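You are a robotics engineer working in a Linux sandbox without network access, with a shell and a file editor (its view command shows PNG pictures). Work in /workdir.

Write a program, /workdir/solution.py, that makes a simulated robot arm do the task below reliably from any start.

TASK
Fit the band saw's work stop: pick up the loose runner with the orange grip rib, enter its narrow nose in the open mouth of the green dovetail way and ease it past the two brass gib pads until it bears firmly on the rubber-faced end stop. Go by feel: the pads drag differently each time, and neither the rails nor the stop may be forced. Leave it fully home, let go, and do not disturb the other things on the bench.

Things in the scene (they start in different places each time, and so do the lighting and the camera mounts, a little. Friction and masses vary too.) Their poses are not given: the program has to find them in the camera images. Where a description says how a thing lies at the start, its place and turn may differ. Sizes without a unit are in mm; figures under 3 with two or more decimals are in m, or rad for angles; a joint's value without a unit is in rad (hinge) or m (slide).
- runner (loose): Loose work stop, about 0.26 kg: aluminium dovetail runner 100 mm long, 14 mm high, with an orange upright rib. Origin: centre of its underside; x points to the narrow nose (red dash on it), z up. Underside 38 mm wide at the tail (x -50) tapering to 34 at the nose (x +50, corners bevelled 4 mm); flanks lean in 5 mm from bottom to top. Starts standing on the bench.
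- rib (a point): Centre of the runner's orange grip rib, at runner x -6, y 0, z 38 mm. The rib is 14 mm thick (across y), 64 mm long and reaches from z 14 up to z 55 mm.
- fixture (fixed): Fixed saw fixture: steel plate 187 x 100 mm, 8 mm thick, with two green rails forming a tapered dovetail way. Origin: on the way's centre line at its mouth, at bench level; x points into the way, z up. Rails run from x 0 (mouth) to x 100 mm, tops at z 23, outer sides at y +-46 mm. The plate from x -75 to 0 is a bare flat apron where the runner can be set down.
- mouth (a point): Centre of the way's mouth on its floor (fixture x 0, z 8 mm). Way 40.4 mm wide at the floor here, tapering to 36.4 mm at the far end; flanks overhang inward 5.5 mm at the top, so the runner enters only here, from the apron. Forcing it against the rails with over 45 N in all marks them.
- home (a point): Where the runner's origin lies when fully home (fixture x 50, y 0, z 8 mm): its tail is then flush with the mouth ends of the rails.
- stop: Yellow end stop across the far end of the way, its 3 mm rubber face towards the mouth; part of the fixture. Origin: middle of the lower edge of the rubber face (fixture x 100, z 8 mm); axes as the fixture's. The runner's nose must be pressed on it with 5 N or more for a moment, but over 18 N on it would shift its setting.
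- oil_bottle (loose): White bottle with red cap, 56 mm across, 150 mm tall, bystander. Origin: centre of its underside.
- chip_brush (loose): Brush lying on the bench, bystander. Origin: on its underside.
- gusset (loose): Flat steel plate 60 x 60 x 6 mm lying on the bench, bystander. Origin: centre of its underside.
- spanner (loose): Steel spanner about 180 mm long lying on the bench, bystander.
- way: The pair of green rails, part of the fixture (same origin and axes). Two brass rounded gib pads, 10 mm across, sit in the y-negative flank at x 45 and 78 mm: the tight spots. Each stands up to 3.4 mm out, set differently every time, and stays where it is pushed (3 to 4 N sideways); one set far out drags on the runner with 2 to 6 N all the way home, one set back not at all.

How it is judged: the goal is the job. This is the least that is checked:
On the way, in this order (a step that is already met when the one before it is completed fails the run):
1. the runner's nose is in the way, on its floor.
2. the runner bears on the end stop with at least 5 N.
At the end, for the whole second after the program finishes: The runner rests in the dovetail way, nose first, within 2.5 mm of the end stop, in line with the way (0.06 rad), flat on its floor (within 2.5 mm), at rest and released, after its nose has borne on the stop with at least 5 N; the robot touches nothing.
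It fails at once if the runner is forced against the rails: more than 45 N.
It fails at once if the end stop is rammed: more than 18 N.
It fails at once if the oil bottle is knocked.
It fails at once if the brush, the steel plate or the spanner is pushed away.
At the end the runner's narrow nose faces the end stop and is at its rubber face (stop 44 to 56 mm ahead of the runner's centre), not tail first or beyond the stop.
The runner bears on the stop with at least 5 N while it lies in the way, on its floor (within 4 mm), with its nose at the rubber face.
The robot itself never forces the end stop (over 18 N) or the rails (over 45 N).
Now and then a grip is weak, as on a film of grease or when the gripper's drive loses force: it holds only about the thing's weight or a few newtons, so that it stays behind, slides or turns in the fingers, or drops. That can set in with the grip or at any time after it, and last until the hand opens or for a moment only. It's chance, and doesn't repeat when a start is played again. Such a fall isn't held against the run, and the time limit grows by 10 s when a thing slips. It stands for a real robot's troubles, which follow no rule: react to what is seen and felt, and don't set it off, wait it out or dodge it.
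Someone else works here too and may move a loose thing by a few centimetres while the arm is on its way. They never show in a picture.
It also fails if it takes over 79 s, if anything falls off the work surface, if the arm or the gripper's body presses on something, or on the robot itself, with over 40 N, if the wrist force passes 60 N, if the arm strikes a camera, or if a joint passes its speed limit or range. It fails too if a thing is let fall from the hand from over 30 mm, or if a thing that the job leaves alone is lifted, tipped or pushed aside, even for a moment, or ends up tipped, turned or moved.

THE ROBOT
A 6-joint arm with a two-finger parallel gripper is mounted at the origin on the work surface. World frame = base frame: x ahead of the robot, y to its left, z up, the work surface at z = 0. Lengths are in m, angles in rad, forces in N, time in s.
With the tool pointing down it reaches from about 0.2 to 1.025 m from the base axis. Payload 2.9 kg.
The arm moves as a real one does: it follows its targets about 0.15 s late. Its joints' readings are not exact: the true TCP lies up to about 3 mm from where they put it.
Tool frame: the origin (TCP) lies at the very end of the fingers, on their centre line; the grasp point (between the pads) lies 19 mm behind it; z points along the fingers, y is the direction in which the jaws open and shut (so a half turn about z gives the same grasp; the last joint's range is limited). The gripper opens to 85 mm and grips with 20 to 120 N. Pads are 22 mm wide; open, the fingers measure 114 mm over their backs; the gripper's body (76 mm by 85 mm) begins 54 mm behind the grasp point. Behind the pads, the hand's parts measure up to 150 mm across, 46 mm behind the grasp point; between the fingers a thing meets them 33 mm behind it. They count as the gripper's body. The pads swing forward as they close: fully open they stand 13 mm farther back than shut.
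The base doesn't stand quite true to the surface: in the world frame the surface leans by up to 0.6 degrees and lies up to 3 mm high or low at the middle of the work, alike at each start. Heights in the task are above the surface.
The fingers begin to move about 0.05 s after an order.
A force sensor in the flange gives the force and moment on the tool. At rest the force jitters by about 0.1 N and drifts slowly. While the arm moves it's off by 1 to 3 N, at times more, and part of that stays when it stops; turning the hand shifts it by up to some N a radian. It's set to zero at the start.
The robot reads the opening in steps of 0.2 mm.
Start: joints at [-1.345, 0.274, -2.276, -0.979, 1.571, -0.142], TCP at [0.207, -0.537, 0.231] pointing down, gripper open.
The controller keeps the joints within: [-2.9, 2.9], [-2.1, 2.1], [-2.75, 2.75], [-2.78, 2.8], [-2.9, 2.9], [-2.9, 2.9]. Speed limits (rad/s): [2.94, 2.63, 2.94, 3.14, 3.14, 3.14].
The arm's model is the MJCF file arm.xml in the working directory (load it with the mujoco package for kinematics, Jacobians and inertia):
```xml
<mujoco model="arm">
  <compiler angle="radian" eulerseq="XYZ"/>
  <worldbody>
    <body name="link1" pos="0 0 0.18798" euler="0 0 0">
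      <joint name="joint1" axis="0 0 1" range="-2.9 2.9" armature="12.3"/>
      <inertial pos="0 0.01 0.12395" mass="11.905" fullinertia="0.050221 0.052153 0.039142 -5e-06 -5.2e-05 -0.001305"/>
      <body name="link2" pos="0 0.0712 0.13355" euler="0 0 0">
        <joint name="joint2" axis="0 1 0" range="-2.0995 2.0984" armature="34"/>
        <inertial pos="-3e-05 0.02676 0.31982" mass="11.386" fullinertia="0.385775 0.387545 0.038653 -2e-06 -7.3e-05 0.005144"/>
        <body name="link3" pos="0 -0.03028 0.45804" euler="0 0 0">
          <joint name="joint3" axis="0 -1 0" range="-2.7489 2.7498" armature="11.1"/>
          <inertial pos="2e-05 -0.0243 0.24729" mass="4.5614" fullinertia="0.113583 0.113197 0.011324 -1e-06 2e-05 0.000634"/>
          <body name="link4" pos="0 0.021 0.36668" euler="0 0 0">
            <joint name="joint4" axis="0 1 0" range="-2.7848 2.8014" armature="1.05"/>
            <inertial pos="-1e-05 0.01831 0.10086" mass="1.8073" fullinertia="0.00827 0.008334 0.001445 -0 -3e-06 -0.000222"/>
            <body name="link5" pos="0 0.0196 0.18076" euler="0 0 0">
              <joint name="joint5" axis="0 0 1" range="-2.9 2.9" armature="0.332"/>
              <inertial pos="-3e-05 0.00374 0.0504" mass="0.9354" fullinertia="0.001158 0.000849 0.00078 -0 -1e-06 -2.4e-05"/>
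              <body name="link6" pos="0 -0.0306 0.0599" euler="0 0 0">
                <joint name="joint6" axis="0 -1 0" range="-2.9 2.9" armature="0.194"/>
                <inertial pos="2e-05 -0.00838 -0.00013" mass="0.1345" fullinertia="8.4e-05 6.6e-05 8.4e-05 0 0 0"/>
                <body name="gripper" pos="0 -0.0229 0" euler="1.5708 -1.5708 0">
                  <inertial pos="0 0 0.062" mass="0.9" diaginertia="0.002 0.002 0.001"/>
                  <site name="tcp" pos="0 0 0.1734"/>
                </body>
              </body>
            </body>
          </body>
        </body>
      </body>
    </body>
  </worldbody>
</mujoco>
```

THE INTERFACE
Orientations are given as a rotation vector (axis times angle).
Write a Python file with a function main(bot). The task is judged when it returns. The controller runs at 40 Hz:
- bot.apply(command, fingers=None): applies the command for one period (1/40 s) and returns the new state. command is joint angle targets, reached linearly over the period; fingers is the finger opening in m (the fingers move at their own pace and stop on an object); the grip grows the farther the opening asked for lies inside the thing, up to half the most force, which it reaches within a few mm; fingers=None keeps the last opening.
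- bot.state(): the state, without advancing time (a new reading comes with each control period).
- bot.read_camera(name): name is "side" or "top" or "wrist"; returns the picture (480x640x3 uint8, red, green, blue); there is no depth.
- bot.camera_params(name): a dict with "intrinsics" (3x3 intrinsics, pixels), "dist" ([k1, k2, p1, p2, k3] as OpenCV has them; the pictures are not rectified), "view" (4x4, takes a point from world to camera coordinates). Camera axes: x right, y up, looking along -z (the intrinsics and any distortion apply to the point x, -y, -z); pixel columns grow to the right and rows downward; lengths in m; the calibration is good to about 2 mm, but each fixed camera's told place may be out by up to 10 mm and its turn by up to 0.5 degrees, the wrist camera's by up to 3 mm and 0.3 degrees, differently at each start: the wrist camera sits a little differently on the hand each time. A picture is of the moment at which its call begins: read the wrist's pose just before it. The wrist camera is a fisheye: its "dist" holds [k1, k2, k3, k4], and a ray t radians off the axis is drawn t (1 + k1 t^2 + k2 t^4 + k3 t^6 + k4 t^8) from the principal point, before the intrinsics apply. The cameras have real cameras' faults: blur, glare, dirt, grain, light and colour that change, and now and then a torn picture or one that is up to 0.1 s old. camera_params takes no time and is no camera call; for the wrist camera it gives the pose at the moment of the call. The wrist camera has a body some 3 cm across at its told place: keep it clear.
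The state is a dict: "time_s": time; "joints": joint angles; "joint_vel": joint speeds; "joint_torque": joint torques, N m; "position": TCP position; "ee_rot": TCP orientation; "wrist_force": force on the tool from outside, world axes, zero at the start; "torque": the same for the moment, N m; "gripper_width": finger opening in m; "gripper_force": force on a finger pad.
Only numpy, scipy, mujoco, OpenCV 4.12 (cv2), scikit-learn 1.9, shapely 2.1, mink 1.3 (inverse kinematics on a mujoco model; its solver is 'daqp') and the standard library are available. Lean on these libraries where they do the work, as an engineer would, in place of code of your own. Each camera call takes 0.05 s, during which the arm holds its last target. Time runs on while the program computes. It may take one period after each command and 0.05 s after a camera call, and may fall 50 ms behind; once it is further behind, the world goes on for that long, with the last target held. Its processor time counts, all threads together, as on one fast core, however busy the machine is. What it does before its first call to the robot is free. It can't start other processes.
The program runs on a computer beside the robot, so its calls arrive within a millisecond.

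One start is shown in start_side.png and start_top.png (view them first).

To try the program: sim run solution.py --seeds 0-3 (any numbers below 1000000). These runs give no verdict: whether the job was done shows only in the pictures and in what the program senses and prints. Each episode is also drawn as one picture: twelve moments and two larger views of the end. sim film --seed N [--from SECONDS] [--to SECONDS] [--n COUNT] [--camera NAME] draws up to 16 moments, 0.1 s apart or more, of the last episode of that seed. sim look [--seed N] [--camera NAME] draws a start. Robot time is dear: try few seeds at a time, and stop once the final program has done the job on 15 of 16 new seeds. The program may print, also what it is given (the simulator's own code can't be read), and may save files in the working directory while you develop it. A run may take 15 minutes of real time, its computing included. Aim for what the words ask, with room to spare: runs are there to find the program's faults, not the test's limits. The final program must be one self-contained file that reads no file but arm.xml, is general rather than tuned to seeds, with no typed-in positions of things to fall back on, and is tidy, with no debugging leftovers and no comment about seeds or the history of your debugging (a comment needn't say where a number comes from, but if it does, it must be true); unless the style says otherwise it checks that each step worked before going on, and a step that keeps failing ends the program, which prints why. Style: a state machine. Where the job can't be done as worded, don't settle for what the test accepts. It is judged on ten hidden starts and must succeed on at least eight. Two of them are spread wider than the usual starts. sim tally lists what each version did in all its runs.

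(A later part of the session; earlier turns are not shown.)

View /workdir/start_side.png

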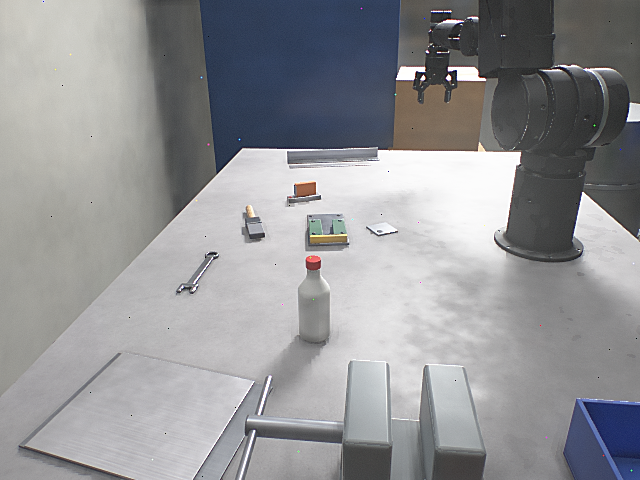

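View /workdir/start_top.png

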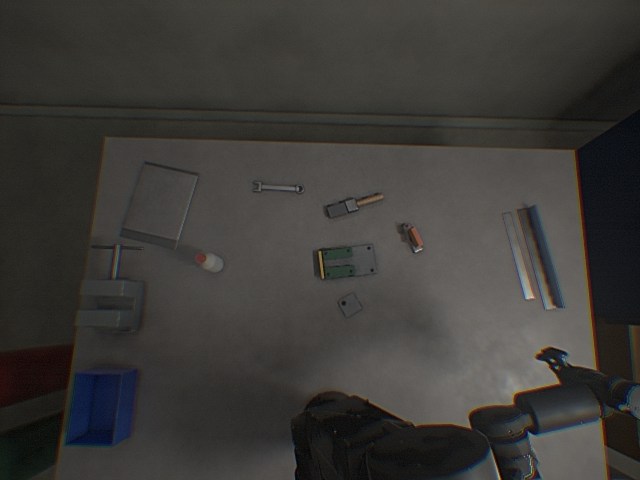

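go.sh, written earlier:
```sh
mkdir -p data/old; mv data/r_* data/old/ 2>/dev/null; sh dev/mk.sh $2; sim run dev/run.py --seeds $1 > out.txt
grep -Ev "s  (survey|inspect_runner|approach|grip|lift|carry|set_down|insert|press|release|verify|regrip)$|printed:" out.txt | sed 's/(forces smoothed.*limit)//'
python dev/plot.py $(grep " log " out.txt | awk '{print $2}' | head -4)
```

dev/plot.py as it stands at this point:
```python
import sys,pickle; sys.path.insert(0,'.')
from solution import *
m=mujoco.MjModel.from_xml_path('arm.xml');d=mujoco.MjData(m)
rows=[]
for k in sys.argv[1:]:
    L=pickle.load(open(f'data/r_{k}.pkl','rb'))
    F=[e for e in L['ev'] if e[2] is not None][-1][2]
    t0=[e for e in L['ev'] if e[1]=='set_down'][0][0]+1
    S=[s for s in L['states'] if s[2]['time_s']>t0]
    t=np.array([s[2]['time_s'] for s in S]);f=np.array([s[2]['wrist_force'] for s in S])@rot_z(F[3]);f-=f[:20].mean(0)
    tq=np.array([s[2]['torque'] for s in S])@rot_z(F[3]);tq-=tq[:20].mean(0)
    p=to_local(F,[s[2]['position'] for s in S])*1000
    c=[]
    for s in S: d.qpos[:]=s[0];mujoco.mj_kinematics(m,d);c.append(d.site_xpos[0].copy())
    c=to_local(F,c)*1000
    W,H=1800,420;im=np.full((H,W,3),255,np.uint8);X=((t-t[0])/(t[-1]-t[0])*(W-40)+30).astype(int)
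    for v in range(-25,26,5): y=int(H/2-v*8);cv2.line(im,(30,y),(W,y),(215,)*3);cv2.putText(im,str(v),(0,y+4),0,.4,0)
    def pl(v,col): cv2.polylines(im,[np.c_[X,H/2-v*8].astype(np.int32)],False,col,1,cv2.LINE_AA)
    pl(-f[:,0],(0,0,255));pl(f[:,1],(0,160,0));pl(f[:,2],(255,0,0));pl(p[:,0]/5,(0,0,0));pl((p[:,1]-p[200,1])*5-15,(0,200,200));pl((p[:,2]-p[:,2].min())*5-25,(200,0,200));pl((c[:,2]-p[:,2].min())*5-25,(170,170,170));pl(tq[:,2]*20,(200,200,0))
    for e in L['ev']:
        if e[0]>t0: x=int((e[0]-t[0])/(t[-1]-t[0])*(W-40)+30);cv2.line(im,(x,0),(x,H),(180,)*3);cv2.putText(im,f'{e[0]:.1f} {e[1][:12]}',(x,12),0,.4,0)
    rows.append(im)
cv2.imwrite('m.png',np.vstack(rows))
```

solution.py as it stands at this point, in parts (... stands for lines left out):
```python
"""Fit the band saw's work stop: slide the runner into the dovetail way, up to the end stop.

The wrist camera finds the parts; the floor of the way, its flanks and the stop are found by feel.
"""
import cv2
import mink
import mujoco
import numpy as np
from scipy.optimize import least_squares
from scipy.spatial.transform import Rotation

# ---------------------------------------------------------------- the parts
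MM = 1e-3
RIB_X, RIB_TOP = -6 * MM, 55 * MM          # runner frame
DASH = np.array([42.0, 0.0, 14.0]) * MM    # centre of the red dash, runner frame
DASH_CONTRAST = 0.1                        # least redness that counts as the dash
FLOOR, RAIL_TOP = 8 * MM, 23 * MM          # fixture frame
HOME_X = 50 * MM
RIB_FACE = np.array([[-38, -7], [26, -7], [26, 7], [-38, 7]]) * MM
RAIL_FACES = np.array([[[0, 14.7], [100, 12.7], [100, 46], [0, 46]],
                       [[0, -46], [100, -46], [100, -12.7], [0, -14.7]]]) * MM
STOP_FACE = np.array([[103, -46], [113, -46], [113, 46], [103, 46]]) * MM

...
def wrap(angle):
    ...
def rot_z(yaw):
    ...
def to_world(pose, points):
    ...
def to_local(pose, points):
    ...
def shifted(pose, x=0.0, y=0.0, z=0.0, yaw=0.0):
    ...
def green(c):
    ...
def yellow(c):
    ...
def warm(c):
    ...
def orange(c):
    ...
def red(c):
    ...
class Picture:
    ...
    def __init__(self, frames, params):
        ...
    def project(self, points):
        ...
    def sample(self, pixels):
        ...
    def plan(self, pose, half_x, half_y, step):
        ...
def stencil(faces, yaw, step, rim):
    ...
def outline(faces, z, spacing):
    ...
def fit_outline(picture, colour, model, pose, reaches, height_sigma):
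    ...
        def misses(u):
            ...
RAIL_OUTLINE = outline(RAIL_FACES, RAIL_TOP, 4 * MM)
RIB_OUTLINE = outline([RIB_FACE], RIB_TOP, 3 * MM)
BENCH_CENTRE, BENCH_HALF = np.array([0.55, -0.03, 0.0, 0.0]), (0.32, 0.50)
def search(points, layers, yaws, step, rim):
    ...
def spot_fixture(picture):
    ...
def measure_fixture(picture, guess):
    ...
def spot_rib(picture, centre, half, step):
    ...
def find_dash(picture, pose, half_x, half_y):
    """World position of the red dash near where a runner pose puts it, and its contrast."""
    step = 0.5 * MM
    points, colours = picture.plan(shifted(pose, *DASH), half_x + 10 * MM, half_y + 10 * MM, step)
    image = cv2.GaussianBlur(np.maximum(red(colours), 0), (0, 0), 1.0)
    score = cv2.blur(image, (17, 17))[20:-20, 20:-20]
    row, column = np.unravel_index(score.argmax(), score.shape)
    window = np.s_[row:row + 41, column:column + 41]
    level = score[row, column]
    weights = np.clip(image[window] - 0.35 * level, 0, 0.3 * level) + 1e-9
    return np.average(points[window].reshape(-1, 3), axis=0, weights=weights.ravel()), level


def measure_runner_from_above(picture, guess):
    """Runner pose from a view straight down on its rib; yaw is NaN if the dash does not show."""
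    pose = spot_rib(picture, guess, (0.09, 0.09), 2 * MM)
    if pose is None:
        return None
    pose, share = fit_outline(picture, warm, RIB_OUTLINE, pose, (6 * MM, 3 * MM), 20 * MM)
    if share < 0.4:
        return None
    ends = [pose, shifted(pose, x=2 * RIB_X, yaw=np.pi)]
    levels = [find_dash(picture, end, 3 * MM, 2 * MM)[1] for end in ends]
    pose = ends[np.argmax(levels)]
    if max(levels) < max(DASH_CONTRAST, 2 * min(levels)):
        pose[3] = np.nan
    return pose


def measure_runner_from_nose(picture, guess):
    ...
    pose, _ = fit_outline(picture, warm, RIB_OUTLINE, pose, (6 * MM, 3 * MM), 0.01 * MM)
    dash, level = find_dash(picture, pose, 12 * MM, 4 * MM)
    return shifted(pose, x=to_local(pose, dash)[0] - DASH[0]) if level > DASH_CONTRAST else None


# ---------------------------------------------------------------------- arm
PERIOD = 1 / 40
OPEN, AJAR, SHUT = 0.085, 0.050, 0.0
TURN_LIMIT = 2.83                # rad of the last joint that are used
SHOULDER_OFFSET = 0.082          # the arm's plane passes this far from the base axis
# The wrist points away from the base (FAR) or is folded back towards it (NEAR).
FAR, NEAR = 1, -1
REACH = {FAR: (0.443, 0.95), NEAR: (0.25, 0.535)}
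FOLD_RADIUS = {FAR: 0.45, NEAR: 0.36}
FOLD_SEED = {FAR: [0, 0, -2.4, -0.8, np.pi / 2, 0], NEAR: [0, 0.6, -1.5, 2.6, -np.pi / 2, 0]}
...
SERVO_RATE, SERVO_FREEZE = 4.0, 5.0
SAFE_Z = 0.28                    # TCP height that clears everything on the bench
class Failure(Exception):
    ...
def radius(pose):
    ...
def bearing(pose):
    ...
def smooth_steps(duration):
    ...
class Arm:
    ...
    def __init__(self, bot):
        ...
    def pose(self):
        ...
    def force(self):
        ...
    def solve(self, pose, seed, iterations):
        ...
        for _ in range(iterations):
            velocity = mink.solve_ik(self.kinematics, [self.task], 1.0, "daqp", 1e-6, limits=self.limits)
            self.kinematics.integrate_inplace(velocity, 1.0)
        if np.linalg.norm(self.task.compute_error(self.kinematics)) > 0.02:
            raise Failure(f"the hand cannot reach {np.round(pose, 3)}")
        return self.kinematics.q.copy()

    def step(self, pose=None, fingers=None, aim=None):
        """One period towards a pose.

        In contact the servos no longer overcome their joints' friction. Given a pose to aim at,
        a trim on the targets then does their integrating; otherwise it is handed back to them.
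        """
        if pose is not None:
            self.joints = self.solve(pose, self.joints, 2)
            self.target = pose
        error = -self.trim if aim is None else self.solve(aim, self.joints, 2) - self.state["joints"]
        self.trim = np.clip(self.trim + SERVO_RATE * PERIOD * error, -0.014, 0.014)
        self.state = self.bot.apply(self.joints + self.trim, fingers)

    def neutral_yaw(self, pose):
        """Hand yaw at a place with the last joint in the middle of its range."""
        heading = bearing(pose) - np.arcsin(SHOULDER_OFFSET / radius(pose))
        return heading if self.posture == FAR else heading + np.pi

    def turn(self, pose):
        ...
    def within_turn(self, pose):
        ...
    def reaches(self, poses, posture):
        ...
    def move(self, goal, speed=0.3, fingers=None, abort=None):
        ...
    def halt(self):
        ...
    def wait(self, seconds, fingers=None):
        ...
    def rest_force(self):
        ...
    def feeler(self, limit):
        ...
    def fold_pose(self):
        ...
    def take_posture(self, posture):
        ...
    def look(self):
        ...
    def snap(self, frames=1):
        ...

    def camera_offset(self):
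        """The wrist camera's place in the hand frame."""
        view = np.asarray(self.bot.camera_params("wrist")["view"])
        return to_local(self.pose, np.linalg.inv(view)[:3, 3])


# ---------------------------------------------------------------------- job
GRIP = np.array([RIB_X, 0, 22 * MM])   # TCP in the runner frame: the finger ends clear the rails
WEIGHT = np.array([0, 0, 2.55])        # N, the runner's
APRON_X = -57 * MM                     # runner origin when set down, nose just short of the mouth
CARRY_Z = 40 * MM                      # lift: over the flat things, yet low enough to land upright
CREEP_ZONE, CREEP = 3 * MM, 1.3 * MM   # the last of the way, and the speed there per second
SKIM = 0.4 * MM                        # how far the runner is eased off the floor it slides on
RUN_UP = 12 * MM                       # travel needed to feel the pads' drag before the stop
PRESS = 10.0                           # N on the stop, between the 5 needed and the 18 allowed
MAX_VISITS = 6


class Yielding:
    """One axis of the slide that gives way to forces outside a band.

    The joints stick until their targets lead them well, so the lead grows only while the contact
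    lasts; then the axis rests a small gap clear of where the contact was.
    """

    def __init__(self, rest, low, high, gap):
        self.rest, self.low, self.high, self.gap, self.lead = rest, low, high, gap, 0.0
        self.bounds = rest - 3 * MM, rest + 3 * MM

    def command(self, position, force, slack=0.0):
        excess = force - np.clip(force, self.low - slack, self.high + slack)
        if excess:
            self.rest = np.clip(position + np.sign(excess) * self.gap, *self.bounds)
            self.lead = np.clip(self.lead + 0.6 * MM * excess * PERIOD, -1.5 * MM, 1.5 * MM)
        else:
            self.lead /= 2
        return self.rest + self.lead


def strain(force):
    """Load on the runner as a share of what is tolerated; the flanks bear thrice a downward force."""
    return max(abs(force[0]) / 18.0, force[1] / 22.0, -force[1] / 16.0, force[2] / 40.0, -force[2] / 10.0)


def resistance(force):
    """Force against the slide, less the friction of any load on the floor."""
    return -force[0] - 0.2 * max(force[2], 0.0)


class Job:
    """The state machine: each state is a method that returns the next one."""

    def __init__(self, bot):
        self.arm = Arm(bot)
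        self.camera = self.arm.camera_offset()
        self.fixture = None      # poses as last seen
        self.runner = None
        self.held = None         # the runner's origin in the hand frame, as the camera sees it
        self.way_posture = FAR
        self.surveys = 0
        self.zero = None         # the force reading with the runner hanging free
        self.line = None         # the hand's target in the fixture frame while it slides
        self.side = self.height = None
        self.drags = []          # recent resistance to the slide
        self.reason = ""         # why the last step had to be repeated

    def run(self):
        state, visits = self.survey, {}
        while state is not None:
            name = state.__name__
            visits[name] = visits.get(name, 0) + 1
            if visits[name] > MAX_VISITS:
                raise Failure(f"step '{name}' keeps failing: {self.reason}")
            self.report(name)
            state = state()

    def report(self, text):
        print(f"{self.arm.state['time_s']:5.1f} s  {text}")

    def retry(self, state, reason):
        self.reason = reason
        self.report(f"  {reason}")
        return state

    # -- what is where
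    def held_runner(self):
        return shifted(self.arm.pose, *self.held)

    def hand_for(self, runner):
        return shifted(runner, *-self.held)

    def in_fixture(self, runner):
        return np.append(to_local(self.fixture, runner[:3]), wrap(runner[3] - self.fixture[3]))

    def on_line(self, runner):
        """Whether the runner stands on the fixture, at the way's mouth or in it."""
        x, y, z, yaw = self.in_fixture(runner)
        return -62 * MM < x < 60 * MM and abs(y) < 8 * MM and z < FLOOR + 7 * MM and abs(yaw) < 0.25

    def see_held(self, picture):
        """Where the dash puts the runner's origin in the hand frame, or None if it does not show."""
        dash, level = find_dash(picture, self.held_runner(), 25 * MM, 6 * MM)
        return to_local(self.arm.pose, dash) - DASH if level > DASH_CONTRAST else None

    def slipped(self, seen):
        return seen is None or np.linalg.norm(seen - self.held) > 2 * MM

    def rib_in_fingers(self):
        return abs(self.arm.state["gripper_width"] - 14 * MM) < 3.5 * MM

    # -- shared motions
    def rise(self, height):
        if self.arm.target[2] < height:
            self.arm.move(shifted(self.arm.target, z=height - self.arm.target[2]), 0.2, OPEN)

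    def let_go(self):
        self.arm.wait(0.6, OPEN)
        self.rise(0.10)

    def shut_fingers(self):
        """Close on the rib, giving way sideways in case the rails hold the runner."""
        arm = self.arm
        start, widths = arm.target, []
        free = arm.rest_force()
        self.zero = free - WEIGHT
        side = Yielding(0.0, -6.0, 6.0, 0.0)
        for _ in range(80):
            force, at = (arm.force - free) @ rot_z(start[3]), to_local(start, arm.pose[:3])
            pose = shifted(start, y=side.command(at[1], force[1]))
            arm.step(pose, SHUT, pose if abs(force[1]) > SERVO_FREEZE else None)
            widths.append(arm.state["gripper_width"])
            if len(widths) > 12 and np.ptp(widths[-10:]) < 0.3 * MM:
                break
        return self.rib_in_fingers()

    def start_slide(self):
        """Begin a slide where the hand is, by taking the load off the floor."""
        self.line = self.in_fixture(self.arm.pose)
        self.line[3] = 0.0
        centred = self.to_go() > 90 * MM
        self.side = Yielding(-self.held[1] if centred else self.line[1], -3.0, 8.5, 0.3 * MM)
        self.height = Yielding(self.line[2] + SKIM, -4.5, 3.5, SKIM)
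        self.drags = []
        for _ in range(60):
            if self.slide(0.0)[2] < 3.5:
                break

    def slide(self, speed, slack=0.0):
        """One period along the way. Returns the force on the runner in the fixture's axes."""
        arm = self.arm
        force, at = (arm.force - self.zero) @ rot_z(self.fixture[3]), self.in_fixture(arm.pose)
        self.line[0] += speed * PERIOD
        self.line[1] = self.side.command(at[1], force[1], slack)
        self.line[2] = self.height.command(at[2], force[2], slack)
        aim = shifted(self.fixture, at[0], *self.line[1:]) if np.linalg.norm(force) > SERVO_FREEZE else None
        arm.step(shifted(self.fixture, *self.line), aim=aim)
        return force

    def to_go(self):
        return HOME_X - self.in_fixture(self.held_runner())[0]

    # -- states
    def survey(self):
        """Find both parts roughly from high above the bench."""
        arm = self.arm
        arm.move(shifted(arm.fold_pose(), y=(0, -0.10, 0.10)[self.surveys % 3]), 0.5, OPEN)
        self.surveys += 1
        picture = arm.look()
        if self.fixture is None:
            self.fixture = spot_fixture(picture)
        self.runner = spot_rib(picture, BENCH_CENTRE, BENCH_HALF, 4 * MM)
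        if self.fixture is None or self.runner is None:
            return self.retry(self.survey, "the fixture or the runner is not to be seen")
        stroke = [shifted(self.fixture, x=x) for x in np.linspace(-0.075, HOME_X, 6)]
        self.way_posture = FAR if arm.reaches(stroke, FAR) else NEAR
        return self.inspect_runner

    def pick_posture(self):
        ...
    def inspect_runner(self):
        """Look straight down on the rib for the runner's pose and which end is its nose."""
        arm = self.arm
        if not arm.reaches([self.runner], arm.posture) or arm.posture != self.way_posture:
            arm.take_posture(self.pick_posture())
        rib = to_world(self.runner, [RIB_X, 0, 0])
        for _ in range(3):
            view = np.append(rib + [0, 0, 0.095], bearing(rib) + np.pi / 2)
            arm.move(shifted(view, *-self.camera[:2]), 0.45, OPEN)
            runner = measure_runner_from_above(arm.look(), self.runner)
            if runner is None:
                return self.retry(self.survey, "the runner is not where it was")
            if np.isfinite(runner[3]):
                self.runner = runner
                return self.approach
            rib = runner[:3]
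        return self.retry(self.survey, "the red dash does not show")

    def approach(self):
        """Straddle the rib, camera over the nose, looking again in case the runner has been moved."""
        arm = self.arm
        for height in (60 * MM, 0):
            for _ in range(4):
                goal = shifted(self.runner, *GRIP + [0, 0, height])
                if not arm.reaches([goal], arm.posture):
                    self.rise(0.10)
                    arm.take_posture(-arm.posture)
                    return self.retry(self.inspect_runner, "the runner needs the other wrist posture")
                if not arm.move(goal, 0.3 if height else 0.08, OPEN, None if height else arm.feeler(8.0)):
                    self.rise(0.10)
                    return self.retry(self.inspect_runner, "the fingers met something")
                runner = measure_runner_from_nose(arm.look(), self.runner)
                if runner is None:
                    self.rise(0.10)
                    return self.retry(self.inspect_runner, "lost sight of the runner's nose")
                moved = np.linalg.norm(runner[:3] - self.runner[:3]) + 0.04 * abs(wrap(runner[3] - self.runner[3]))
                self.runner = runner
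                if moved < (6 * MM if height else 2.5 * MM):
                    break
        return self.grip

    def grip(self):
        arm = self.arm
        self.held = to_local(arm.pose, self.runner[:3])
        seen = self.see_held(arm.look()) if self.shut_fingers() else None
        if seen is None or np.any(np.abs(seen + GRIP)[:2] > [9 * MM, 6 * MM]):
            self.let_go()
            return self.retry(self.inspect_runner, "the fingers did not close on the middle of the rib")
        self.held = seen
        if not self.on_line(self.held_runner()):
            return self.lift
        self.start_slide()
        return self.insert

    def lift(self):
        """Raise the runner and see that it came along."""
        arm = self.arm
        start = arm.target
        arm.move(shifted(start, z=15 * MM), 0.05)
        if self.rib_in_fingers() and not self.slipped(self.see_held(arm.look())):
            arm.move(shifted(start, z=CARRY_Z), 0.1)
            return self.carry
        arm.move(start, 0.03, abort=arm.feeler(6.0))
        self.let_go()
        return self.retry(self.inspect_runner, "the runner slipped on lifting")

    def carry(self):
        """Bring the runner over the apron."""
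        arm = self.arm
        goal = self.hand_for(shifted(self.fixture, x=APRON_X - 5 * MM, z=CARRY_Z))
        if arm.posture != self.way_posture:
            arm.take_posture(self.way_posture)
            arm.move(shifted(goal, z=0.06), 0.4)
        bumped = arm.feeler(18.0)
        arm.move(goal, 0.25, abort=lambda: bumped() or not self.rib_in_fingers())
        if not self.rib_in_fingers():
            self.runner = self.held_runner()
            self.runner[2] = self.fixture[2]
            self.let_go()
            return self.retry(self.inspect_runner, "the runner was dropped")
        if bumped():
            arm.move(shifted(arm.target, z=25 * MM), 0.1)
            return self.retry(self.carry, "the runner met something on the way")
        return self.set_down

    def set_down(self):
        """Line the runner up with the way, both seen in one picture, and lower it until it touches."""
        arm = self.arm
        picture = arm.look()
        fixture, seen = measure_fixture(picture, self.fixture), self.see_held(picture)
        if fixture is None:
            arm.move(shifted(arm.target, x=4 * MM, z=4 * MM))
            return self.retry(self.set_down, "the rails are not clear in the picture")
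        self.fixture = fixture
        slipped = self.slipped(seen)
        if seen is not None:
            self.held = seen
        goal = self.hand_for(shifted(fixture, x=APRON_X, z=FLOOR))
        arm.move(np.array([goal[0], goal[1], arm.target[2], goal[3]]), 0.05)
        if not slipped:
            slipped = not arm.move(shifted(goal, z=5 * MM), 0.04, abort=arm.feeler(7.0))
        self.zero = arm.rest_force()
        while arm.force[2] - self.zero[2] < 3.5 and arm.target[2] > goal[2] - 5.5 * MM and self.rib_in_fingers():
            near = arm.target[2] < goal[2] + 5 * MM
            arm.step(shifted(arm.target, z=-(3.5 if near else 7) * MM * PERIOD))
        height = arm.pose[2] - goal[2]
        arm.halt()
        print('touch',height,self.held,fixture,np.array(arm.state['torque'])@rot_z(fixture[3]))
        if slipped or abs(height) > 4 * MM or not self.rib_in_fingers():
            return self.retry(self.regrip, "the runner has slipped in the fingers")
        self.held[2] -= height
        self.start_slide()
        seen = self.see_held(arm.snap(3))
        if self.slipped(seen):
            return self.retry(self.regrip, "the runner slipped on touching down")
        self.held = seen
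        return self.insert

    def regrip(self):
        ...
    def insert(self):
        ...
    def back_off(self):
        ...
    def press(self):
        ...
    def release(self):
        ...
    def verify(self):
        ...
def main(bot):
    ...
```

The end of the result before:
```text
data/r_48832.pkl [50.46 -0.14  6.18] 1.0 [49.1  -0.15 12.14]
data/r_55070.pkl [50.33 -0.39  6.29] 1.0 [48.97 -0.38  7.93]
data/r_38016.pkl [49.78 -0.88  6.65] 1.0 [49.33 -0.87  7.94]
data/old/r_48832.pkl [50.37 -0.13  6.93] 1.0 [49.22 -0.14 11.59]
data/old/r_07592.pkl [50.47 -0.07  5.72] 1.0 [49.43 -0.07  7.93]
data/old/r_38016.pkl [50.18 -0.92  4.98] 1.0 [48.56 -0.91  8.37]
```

```bash
cd /workdir; python - <<'E'
s=open('solution.py').read()
def rep(a,b):
    global s
    assert s.count(a)==1,(s.count(a),a)
    s=s.replace(a,b)
def between(a,b,new):
    global s
    i=s.index(a);j=s.index(b,i) if b else len(s);s=s[:i]+new+s[j:]
rep('''The wrist camera finds the parts; the floor of the way, its flanks and the stop are found by feel.
''','''The wrist camera finds the parts. The runner is picked up by its rib, entered in the mouth and set
on the way's floor. The joints stick and slip by as much as the dovetail's clearance, so from there
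the shut fingers push on the rib and leave the guiding to the way. Floor and stop are found by feel.
''')
rep("    pose = ends[np.argmax(levels)]\n","    pose = shifted(ends[np.argmax(levels)], z=RIB_FIT_BIAS)\n")
rep("FLOOR, RAIL_TOP =","RIB_FIT_BIAS = 2 * MM                      # the rib's outline, seen from above, reads this much too low\nFLOOR, RAIL_TOP =")
rep("OPEN, AJAR, SHUT = 0.085, 0.050, 0.0","OPEN, SHUT = 0.085, 0.0")
between("    def step(self, pose=None","    def neutral_yaw",'''    def step(self, pose=None, fingers=None, trim_by=None):
        """One period towards a pose.

        In contact the servos no longer overcome their joints' friction. A trim on the targets can
        integrate a joint error in their place; without one the trim is handed back to them.
        """
        if pose is not None:
            self.joints = self.solve(pose, self.joints, 2)
            self.target = pose
        error = -self.trim if trim_by is None else trim_by
        self.trim = np.clip(self.trim + SERVO_RATE * PERIOD * error, -0.012, 0.012)
        self.state = self.bot.apply(self.joints + self.trim, fingers)

    def error_across(self):
        """Joint error that takes the hand off its target's x axis."""
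        along = to_local(self.target, self.pose[:3])[0]
        return self.solve(shifted(self.target, x=along), self.joints, 2) - self.state["joints"]

    def feel(self, direction, distance, speed, limit, zero):
        """Move along a direction of the hand frame. True if a force stopped the hand on the way."""
        for _ in range(round(distance / speed / PERIOD)):
            self.step(shifted(self.target, *np.multiply(direction, speed * PERIOD)))
            if np.linalg.norm(self.force - zero) > limit:
                self.halt()
                return True
        return False

''')
between("# ---------------------------------------------------------------------- job","    def run(self)",'''# ---------------------------------------------------------------------- job
GRIP = np.array([RIB_X, 0, 22 * MM])         # TCP in the runner frame: the finger ends clear the rails
PUSH = np.array([-49 * MM, 0, 23 * MM])      # the same, with the shut fingers at the rib's tail
APRON_X, ENTERED_X = -57 * MM, -30 * MM      # runner origin: short of the mouth, and short of the pads
CARRY_Z = 40 * MM                            # lift: over the flat things, yet low enough to land upright
HOVER = 2 * MM                               # over the floor while entering
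CREEP_ZONE, CREEP = 3 * MM, 1.3 * MM         # the last of the way, and the speed there per second
PRESS = 7.5                                  # N on the stop that end the push; the arm's lag adds about 2
FLOOR_FRICTION = 0.2
MAX_VISITS = 6
FORWARD, BACK, DOWN = (1, 0, 0), (-1, 0, 0), (0, 0, -1)


def strain(force):
    """Load on the runner as a share of what is tolerated; the flanks bear thrice a downward force."""
    return max(-force[0] / 17.0, abs(force[1]) / 16.0, force[2] / 30.0, -force[2] / 9.0)


class Job:
    """The state machine: each state is a method that returns the next one."""

    def __init__(self, bot):
        self.arm = Arm(bot)
        self.camera = self.arm.camera_offset()
        self.fixture = None      # poses as last seen
        self.runner = None
        self.held = None         # the runner's origin in the hand frame, as the camera sees it
        self.centre = 0.0        # where the camera sees the fingers' centre line, in hand y
        self.way_posture = FAR
        self.surveys = 0
        self.zero = None         # the force reading out of contact
        self.drags = []          # (distance to go, resistance) along the push
        self.reason = ""         # why the last step had to be repeated

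''')
between("    def on_line(","    def see_held",'''    def to_go(self):
        return HOME_X - self.in_fixture(self.held_runner())[0]

    def at_mouth(self, runner):
        """Whether the runner stands on the fixture's floor with its nose at the mouth or in the way."""
        x, y, z = to_local(self.fixture, to_world(runner, [50 * MM, 0, 0]))
        return -12 * MM < x < 110 * MM and abs(y) < 12 * MM and z < FLOOR + 8 * MM

    def lined_up(self, runner):
        """Whether a push would take the runner down the way."""
        x, y, _ = to_local(self.fixture, to_world(runner, [50 * MM, 0, 0]))
        yaw = abs(self.in_fixture(runner)[3])
        return self.at_mouth(runner) and (yaw < 0.15 if x > 10 * MM else yaw < 0.07 and abs(y) < 3 * MM)

''')
between("    def shut_fingers","    # -- states",'''    def shut_fingers(self):
        widths = []
        while len(widths) < 12 or (np.ptp(widths[-8:]) > 0.3 * MM and len(widths) < 80):
            self.arm.step(fingers=SHUT)
            widths.append(self.arm.state["gripper_width"])

    def feel_runner(self):
        """Force on the fingers in the fixture's axes, and the way's resistance; logs the latter."""
        force = (self.arm.force - self.zero) @ rot_z(self.fixture[3])
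        resistance = -force[0] - FLOOR_FRICTION * max(force[2], 0.0)
        if not self.drags or self.to_go() < self.drags[-1][0]:
            self.drags.append((self.to_go(), resistance))
        return force, resistance

    def recent_drag(self):
        """The resistance just behind the furthest place reached, so without that of the stop."""
        places, values = np.array(self.drags).T
        behind = values[places > places[-1] + 0.7 * MM]
        return np.median(behind[-16:]) if len(behind) else 0.0

''')
rep("np.linspace(-0.075, HOME_X, 6)","np.linspace(APRON_X + PUSH[0], PUSH[0] + HOME_X, 6)")
rep('''                self.runner = runner
                return self.approach
''','''                self.runner = runner
                return self.get_behind if self.lined_up(runner) else self.approach
''')
between("    def grip(self)","    def carry(self)",'''    def grip(self):
        arm = self.arm
        self.held = to_local(arm.pose, self.runner[:3])
        self.shut_fingers()
        seen = self.see_held(arm.look()) if self.rib_in_fingers() else None
        if seen is None or np.any(np.abs(seen + GRIP)[:2] > [9 * MM, 6 * MM]):
            self.let_go()
            return self.retry(self.inspect_runner, "the fingers did not close on the middle of the rib")
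        self.held, self.centre = seen, seen[1]
        return self.lift

    def lift(self):
        """Raise the runner, from under the rails if it is stuck in the mouth, and see that it came along."""
        arm = self.arm
        inside = self.in_fixture(self.held_runner())[0] - APRON_X
        if self.at_mouth(self.held_runner()) and arm.feel(BACK, inside, 8 * MM, 20.0, arm.force):
            self.let_go()
            return self.retry(self.inspect_runner, "the runner will not draw back out of the mouth")
        start = arm.target
        arm.move(shifted(start, z=12 * MM), 0.04)
        if self.rib_in_fingers() and not self.slipped(self.see_held(arm.look())):
            arm.move(shifted(start, z=CARRY_Z), 0.1)
            return self.carry
        arm.feel(DOWN, 12 * MM, 10 * MM, 4.0, arm.force)
        self.let_go()
        return self.retry(self.inspect_runner, "the runner slipped on lifting")

''')
rep("        return self.set_down\n\n    def set_down","        return self.line_up\n\n    def set_down")
between("    def set_down(","def main(",'''    def line_up(self):
        """Line the runner up with the way, both seen in one picture."""
        arm = self.arm
        picture = arm.look()
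        fixture, seen = measure_fixture(picture, self.fixture), self.see_held(picture)
        if fixture is None:
            arm.move(shifted(arm.target, x=4 * MM, z=4 * MM))
            return self.retry(self.line_up, "the rails are not clear in the picture")
        slipped = self.slipped(seen)
        self.fixture, self.held = fixture, self.held if seen is None else seen
        goal = self.hand_for(shifted(fixture, x=APRON_X))
        goal[2] = arm.target[2]
        arm.move(goal, 0.05)
        return self.retry(self.set_down, "the runner has slipped in the fingers") if slipped else self.enter

    def enter(self):
        """Lower the runner to just over the apron and feed its nose into the mouth."""
        arm = self.arm
        self.zero = arm.rest_force()
        height = self.in_fixture(self.held_runner())[2] - FLOOR
        if arm.feel(DOWN, height - HOVER, 10 * MM, 4.0, self.zero):
            return self.retry(self.release, "the runner touched down early")
        arm.wait(0.25)
        if self.slipped(self.see_held(arm.snap(3))):
            return self.retry(self.set_down, "the runner has slipped in the fingers")
        if arm.feel(FORWARD, ENTERED_X - APRON_X, 8 * MM, 4.5, arm.rest_force()):
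            return self.retry(self.release, "the runner touched on entering")
        return self.set_down

    def set_down(self):
        """Lower the runner until it is felt to stand."""
        arm = self.arm
        zero = arm.rest_force()
        height = self.in_fixture(self.held_runner())[2] - FLOOR
        if not arm.feel(DOWN, height + 4 * MM, np.clip(height, 4 * MM, 9 * MM), 3.5, zero):
            self.report("  the floor was not felt")
        print('touch',self.in_fixture(self.held_runner())*1000)
        return self.release

    def release(self):
        """Open the hand and see how the runner stands."""
        arm = self.arm
        self.runner = self.held_runner()
        self.runner[2] = self.fixture[2] + FLOOR
        arm.wait(0.6, OPEN)
        runner = measure_runner_from_nose(arm.look(), self.runner)
        if runner is None or not self.lined_up(runner):
            self.rise(0.10)
            return self.retry(self.inspect_runner, "the runner does not stand in line with the way")
        self.runner = runner
        return self.get_behind

    def get_behind(self):
        """Bring the shut fingers behind the rib."""
        arm = self.arm
        if arm.posture != self.way_posture:
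            arm.take_posture(self.way_posture)
        x = self.in_fixture(self.runner)[0]
        self.held = np.array([0, self.centre, 0]) - PUSH
        goal = self.hand_for(shifted(self.fixture, x=x - 7 * MM, z=FLOOR))
        if arm.target[2] > goal[2] + 20 * MM:
            arm.move(shifted(goal, z=50 * MM), 0.3, OPEN)
        clear = arm.move(goal, 0.12, OPEN, arm.feeler(8.0))
        if clear:
            self.shut_fingers()
        if not clear or arm.state["gripper_width"] > 5 * MM:
            self.let_go()
            return self.retry(self.inspect_runner, "the fingers met something behind the rib")
        self.zero = arm.rest_force()
        return self.push

    def push(self):
        """Ease the runner past the gib pads, slower the harder it goes, keeping the dash in sight."""
        arm = self.arm
        speed = load = 0.0
        periods = lost = 0
        while self.to_go() > CREEP_ZONE:
            left = self.to_go()
            top = min(8 * MM if left > 75 * MM else 13 * MM, CREEP + 0.8 * (left - CREEP_ZONE))
            speed = min(speed + 0.5 * MM, max(CREEP, top * np.interp(load, [0.5, 0.9], [1, 0])))
            force, _ = self.feel_runner()
            load = strain(force)
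            if load > 1:
                return self.retry(self.ease_off, "the runner binds")
            loaded = np.linalg.norm(force) > SERVO_FREEZE
            arm.step(shifted(arm.target, x=speed * PERIOD), trim_by=arm.error_across() if loaded else None)
            periods += 1
            if periods % 30 == 0 and periods >= 60 and left > 10 * MM:
                seen = self.see_held(arm.snap())
                lost = lost + 1 if seen is None or abs(seen[0] + PUSH[0]) > 7 * MM else 0
                if lost > 1:
                    return self.retry(self.ease_off, "the runner does not follow the fingers")
                if not lost:
                    self.held[0] += 0.6 * (seen[0] - self.held[0])
        return self.press

    def press(self):
        """Creep up to the stop and bear on it with PRESS newtons over the drag of the pads."""
        arm = self.arm
        firm = 0
        while firm < 14:
            force, resistance = self.feel_runner()
            drag = self.recent_drag()
            on_stop = resistance - drag
            if strain(force * [0, 1, 1]) > 1:
                return self.retry(self.ease_off, "the runner binds")
            if self.to_go() < -4 * MM:
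                return self.retry(self.ease_off, "the stop was not felt")
            firm = firm + 1 if on_stop > (PRESS - 1.0 if firm else PRESS) else 0
            stride = 0.0 if firm else CREEP * PERIOD
            pose = shifted(arm.target, x=stride)
            if on_stop > 2.5:
                # The base joint alone does the pressing: a joint that breaks free would jolt the stop.
                turn = stride / (radius(pose) * np.sin(pose[3] - bearing(pose)))
                pose = np.append(rot_z(turn) @ arm.target[:3], arm.target[3] + turn)
            arm.step(pose, trim_by=0.0 if np.linalg.norm(force) > SERVO_FREEZE else None)
        self.report(f"  {on_stop:.1f} N on the stop over {drag:.1f} N of drag, "
                    f"{-self.to_go() / MM:.1f} mm past where it was seen")
        self.withdraw()
        return self.verify

    def withdraw(self):
        """Take the fingers off the rib, back and then up."""
        self.runner = self.held_runner()
        self.runner[2] = self.fixture[2] + FLOOR
        self.arm.move(shifted(self.arm.target, x=-10 * MM), 0.04)
        self.rise(0.085)

    def ease_off(self):
        """Take the load off the runner before another go."""
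        self.withdraw()
        return self.inspect_runner

    def verify(self):
        """See from above that the runner is home."""
        picture = self.arm.look()
        fixture = measure_fixture(picture, self.fixture)
        runner = measure_runner_from_nose(picture, self.runner)
        if fixture is None or runner is None:
            self.arm.move(shifted(self.arm.target, x=-8 * MM, z=5 * MM))
            return self.retry(self.verify, "the result is not clear in the picture")
        self.fixture, self.runner = fixture, runner
        x, y, _, yaw = self.in_fixture(runner)
        if HOME_X - x > 2 * MM or abs(yaw) > 0.05:
            return self.retry(self.get_behind, f"the runner is {(HOME_X - x) / MM:.1f} mm short of home")
        self.report(f"done: gap {(HOME_X - x) / MM:.1f} mm, off line {y / MM:.1f} mm and {yaw:.3f} rad")
        return None


''')
open('solution.py','w').write(s)
E
sed -i "s/e\[1\]=='set_down'\]\[0\]\[0\]+1/e[1]=='line_up'][-1][0]+1/; s/p\[200,1\]/p[-200,1]/" dev/plot.py
sed -i 's/|regrip)/|line_up|enter|get_behind|push)/' dev/go.sh; sh dev/go.sh 1-4
```

View /workdir/m.png

```text
seed 1: ran (46.47 s, 0.17 s of it while the program computed)
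  peaks : {'wrist_N': 12.73, 'joint_speed': 0.63}
    log 38016
    touch [-29.9635   0.0935   7.5868   0.0377]
     43.3 s    8.4 N on the stop over 3.2 N of drag, 0.3 mm past where it was seen
     45.0 s  done: gap 0.3 mm, off line 0.4 mm and -0.002 rad
seed 2: ran (43.83 s, 0.16 s of it while the program computed)
  peaks : {'wrist_N': 12.05, 'joint_speed': 0.62}; upsets: ['runner was moved 19 mm at 3.8 s']
    log 07592
    touch [-29.8062  -1.2999  11.5077   0.0637]
     23.6 s    the runner does not stand in line with the way
     40.6 s    9.2 N on the stop over 1.8 N of drag, 0.5 mm past where it was seen
     42.4 s  done: gap 0.4 mm, off line 0.7 mm and 0.004 rad
seed 3: ran (41.89 s, 0.17 s of it while the program computed)
  peaks : {'wrist_N': 10.14, 'joint_speed': 0.62}; upsets: ['runner was moved 25 mm at 3.5 s']
    log 48832
    touch [-29.9927  -0.0895   6.4981   0.0374]
     38.7 s    8.8 N on the stop over 1.9 N of drag, 0.5 mm past where it was seen
     40.4 s  done: gap -0.2 mm, off line 0.6 mm and 0.005 rad
seed 4: ran (44.34 s, 0.17 s of it while the program computed)
  peaks : {'wrist_N': 15.6, 'joint_speed': 0.63}
    log 55070
    touch [-30.0378   0.1915   8.1538  -0.0255]
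     41.2 s    8.6 N on the stop over 0.6 N of drag, 0.4 mm past where it was seen
     42.9 s  done: gap 0.2 mm, off line 0.7 mm and 0.000 rad
seed 1 drawn, picture: /workdir/pics/film_45_1.png
seed 2 drawn, picture: /workdir/pics/film_45_2.png
seed 3 drawn, picture: /workdir/pics/film_45_3.png
seed 4 drawn, picture: /workdir/pics/film_45_4.png
4 run
```

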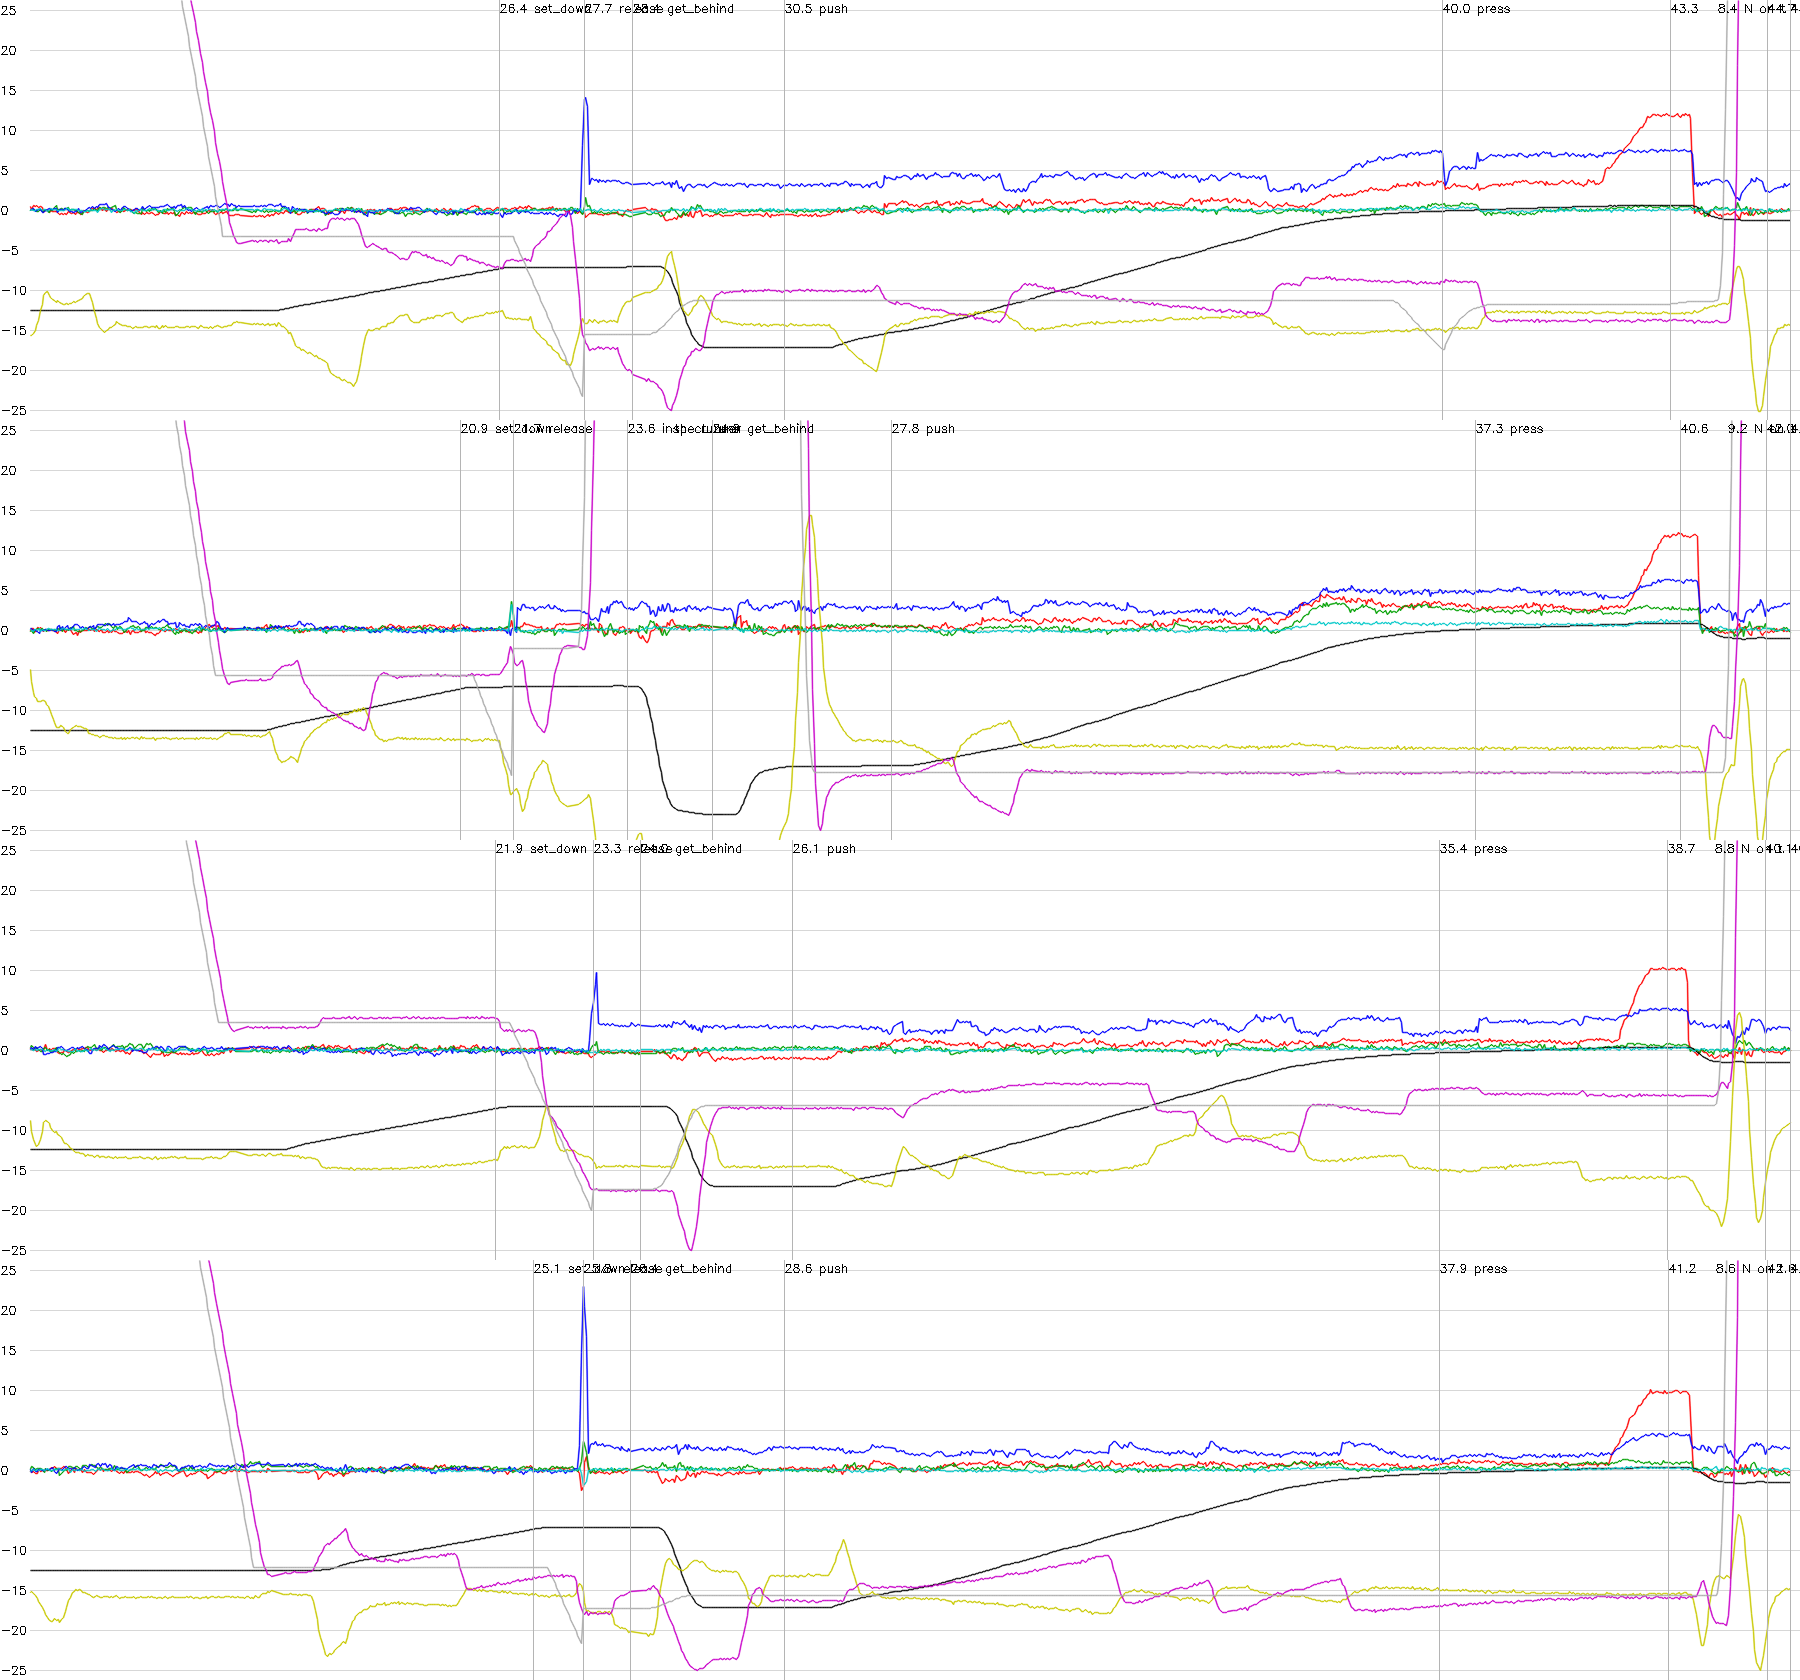

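```bash
cd /workdir; cat > dev/t7.py <<'E'
import sys,pickle; sys.path.insert(0,'.')
from solution import *
np.set_printoptions(precision=4,suppress=True)
L=pickle.load(open(f'data/r_{sys.argv[1]}.pkl','rb'));o=[]
for tt in map(float,sys.argv[2:]):
    s,P,im=[p for p in L['pics'] if p[0]['time_s']<=tt][-1];p=Picture([im],P)
    e=[e for e in L['ev'] if e[0]>=tt-.01][0];F,g=e[2],e[3];print(s['time_s'],e)
    pose=spot_rib(p,g,(.08,.07),.002);print('spot',pose)
    im=cv2.resize((p.rgb[140:360,220:420,::-1]*110).clip(0,255).astype(np.uint8),None,fx=3,fy=3,interpolation=2)
    if pose is not None:
        if np.cos(pose[3]-g[3])<0: pose=shifted(pose,x=2*RIB_X,yaw=np.pi)
        pose,share=fit_outline(p,warm,RIB_OUTLINE,pose,(.006,.003),1e-5);dash,level=find_dash(p,pose,.012,.004);print(pose,share,level,to_local(pose,dash),to_local(F,pose[:3]),pose[3]-F[3])
        for u in p.project(to_world(pose,np.vstack([RIB_OUTLINE[0],DASH]))): cv2.circle(im,tuple(((u-[220,140])*3+1).round().astype(int)),1,(255,0,0),-1)
    o.append(im)
cv2.imwrite('m.png',np.hstack(o))
E
python dev/t7.py 07592 23.6
```

View /workdir/m.png

```text
22.5833 (24.9333, 'get_behind', array([0.5343, 0.0261, 0.001 , 1.2778]), array([ 0.528 , -0.0024,  0.0095,  1.2777]), array([ 0.0057, -0.001 , -0.0224]))
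spot [ 0.5261 -0.0028  0.0095  1.2217]
[ 0.5268 -0.0031  0.0095  1.2821] 1.0 0.09650309 [ 0.0425 -0.0009  0.014 ] [-0.0301 -0.0013  0.0085] 0.004350254739555082
```

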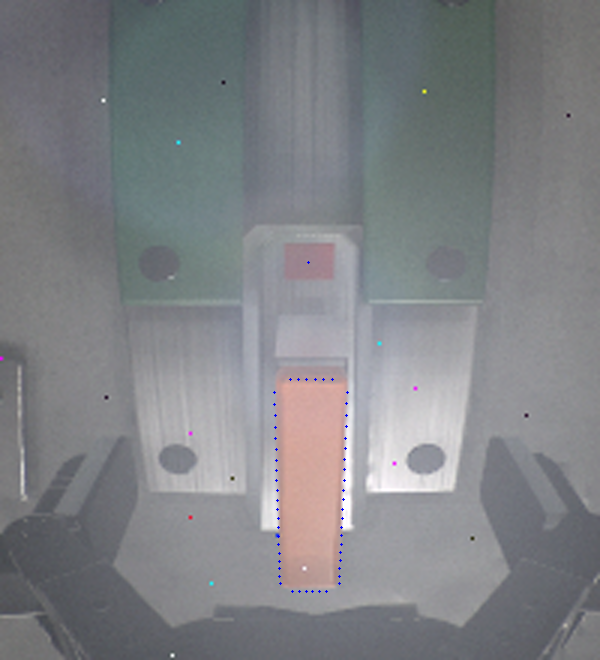

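```bash
cd /workdir; python - <<'E'
s=open('solution.py').read()
def rep(a,b):
    global s
    assert s.count(a)==1,(s.count(a),a)
    s=s.replace(a,b)
def between(a,b,new):
    global s
    i=s.index(a);j=s.index(b,i) if b else len(s);s=s[:i]+new+s[j:]
between("    image = cv2.GaussianBlur(np.maximum(red","def measure_runner_from_above",'''    colours -= np.median(colours[::3, ::3], axis=(0, 1))
    image = np.maximum(red(cv2.GaussianBlur(colours, (0, 0), 1.0)), 0)
    score = (cv2.blur(image, (17, 15)) - cv2.blur(image, (37, 37)))[20:-20, 20:-20]
    row, column = np.unravel_index(score.argmax(), score.shape)
    window = np.s_[row:row + 41, column:column + 41]
    low, high = np.median(image[window]), np.median(image[window][14:27, 14:27])
    weights = np.clip((image[window] - low) / max(high - low, 1e-6), 0.35, 0.65) - 0.35 + 1e-9
    return np.average(points[window].reshape(-1, 3), axis=0, weights=weights.ravel()), high - low


''')
rep("DASH_CONTRAST = 0.1 ","DASH_CONTRAST = 0.04")
rep("            if np.linalg.norm(self.force - zero) > limit:","            force = (self.force - zero) @ rot_z(self.target[3])\n            if -force @ direction > limit or np.linalg.norm(force) > 2 * limit:")
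rep("PRESS = 7.5 ","PRESS = 8.0 ")
rep("the arm's lag adds about 2","the arm's lag adds 1 or 2")
open('solution.py','w').write(s)
E
cat > dev/t8.py <<'E'
import sys,pickle,glob; sys.path.insert(0,'.')
from solution import *
np.set_printoptions(precision=3,suppress=True,linewidth=220)
for f in sorted(glob.glob(sys.argv[1])):
    L=pickle.load(open(f,'rb'));s,P,im=L['pics'][0];p=Picture([im],P)
    pts,c=p.plan(shifted(BENCH_CENTRE,z=RAIL_TOP),*BENCH_HALF,.004);ce=[HOME_X,0]
    def two(fn,layers,r):
        a,sa=fn(layers);far=np.linalg.norm(pts[...,:2]-a[:2],axis=2)>r
        b,sb=fn([(np.where(far,i,np.median(i)),F) for i,F in layers]);return a,round(float(sa),3),round(float(sb),3),b[:2]
    a=two(lambda l:search(pts,l,np.radians(np.arange(0,360,10)),.004,.012),[(green(c),RAIL_FACES-ce),(yellow(c),STOP_FACE[None]-ce)],.08)
    sh=fit_outline(p,green,RAIL_OUTLINE,shifted(a[0],x=-HOME_X,z=-RAIL_TOP),(.012,.008),.001)[1]
    pts,c=p.plan(shifted(BENCH_CENTRE,z=RIB_TOP),*BENCH_HALF,.004)
    b=two(lambda l:search(pts,l,np.radians(np.arange(0,180,10)),.004,.01),[(orange(c),RIB_FACE[None]-[RIB_X,0])],.06)
    s,P,im=L['pics'][1];p=Picture([im],P);g=spot_rib(p,shifted(b[0],z=-RIB_TOP),(.09,.09),.002);g,s2=fit_outline(p,warm,RIB_OUTLINE,g,(.006,.003),.02)
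    lv=[find_dash(p,e,.003,.002)[1] for e in (g,shifted(g,x=2*RIB_X,yaw=np.pi))]
    hs=[]
    for s,P,im in L['pics']:
        e=[e for e in L['ev'] if e[0]<=s['time_s']][-1]
        if e[1] in('push','lift','line_up','enter'):
            x=Rotation.from_rotvec(s['ee_rot']).apply([1,0,0]);h=np.append(s['position'],np.arctan2(x[1],x[0]))
            d,l=find_dash(Picture([im],P),shifted(h,*e[4]),.025,.006);hs.append('%.1f/%.2f'%((to_local(h,d)-DASH)[0]*1e3,l))
    print(f[-9:],'fix',a[1:3],round(sh,2),'rib',b[1:],round(s2,2),'dash',np.array(lv),'\n     ',*hs)
E
python dev/t8.py 'data/r_*'
```

```text
07592.pkl fix (0.104, 0.004) 1.0 rib (0.364, 0.131, array([ 0.71 , -0.162])) 1.0 dash [0.383 0.   ] 
      5.6/0.50 5.7/0.48 5.6/0.39 5.7/0.38 46.5/0.35 46.4/0.35 46.4/0.34 46.6/0.25 46.5/0.31 46.6/0.29 46.7/0.27 20.2/0.22
38016.pkl fix (0.152, 0.008) 1.0 rib (0.367, 0.127, array([0.586, 0.214])) 1.0 dash [0.    0.469] 
      5.7/0.52 5.6/0.53 5.5/0.64 5.7/0.63 47.4/0.57 47.4/0.61 47.4/0.61 47.4/0.59 47.4/0.60 47.4/0.57 47.3/0.48 20.8/0.11
48832.pkl fix (0.163, 0.005) 0.57 rib (0.288, 0.148, array([0.49 , 0.122])) 1.0 dash [0.343 0.   ] 
      5.7/0.56 5.7/0.55 5.7/0.48 5.7/0.48 48.7/0.34 48.7/0.35 48.7/0.34 48.7/0.35 48.7/0.39 48.7/0.42 48.8/0.43 21.9/0.13
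55070.pkl fix (0.143, 0.004) 1.0 rib (0.254, 0.143, array([ 0.61 , -0.514])) 1.0 dash [0.    0.408] 
      5.8/0.48 5.9/0.47 5.9/0.53 5.9/0.51 48.8/0.43 48.8/0.41 48.8/0.38 48.8/0.37 48.8/0.41 48.8/0.45 48.9/0.50 22.9/0.25
```

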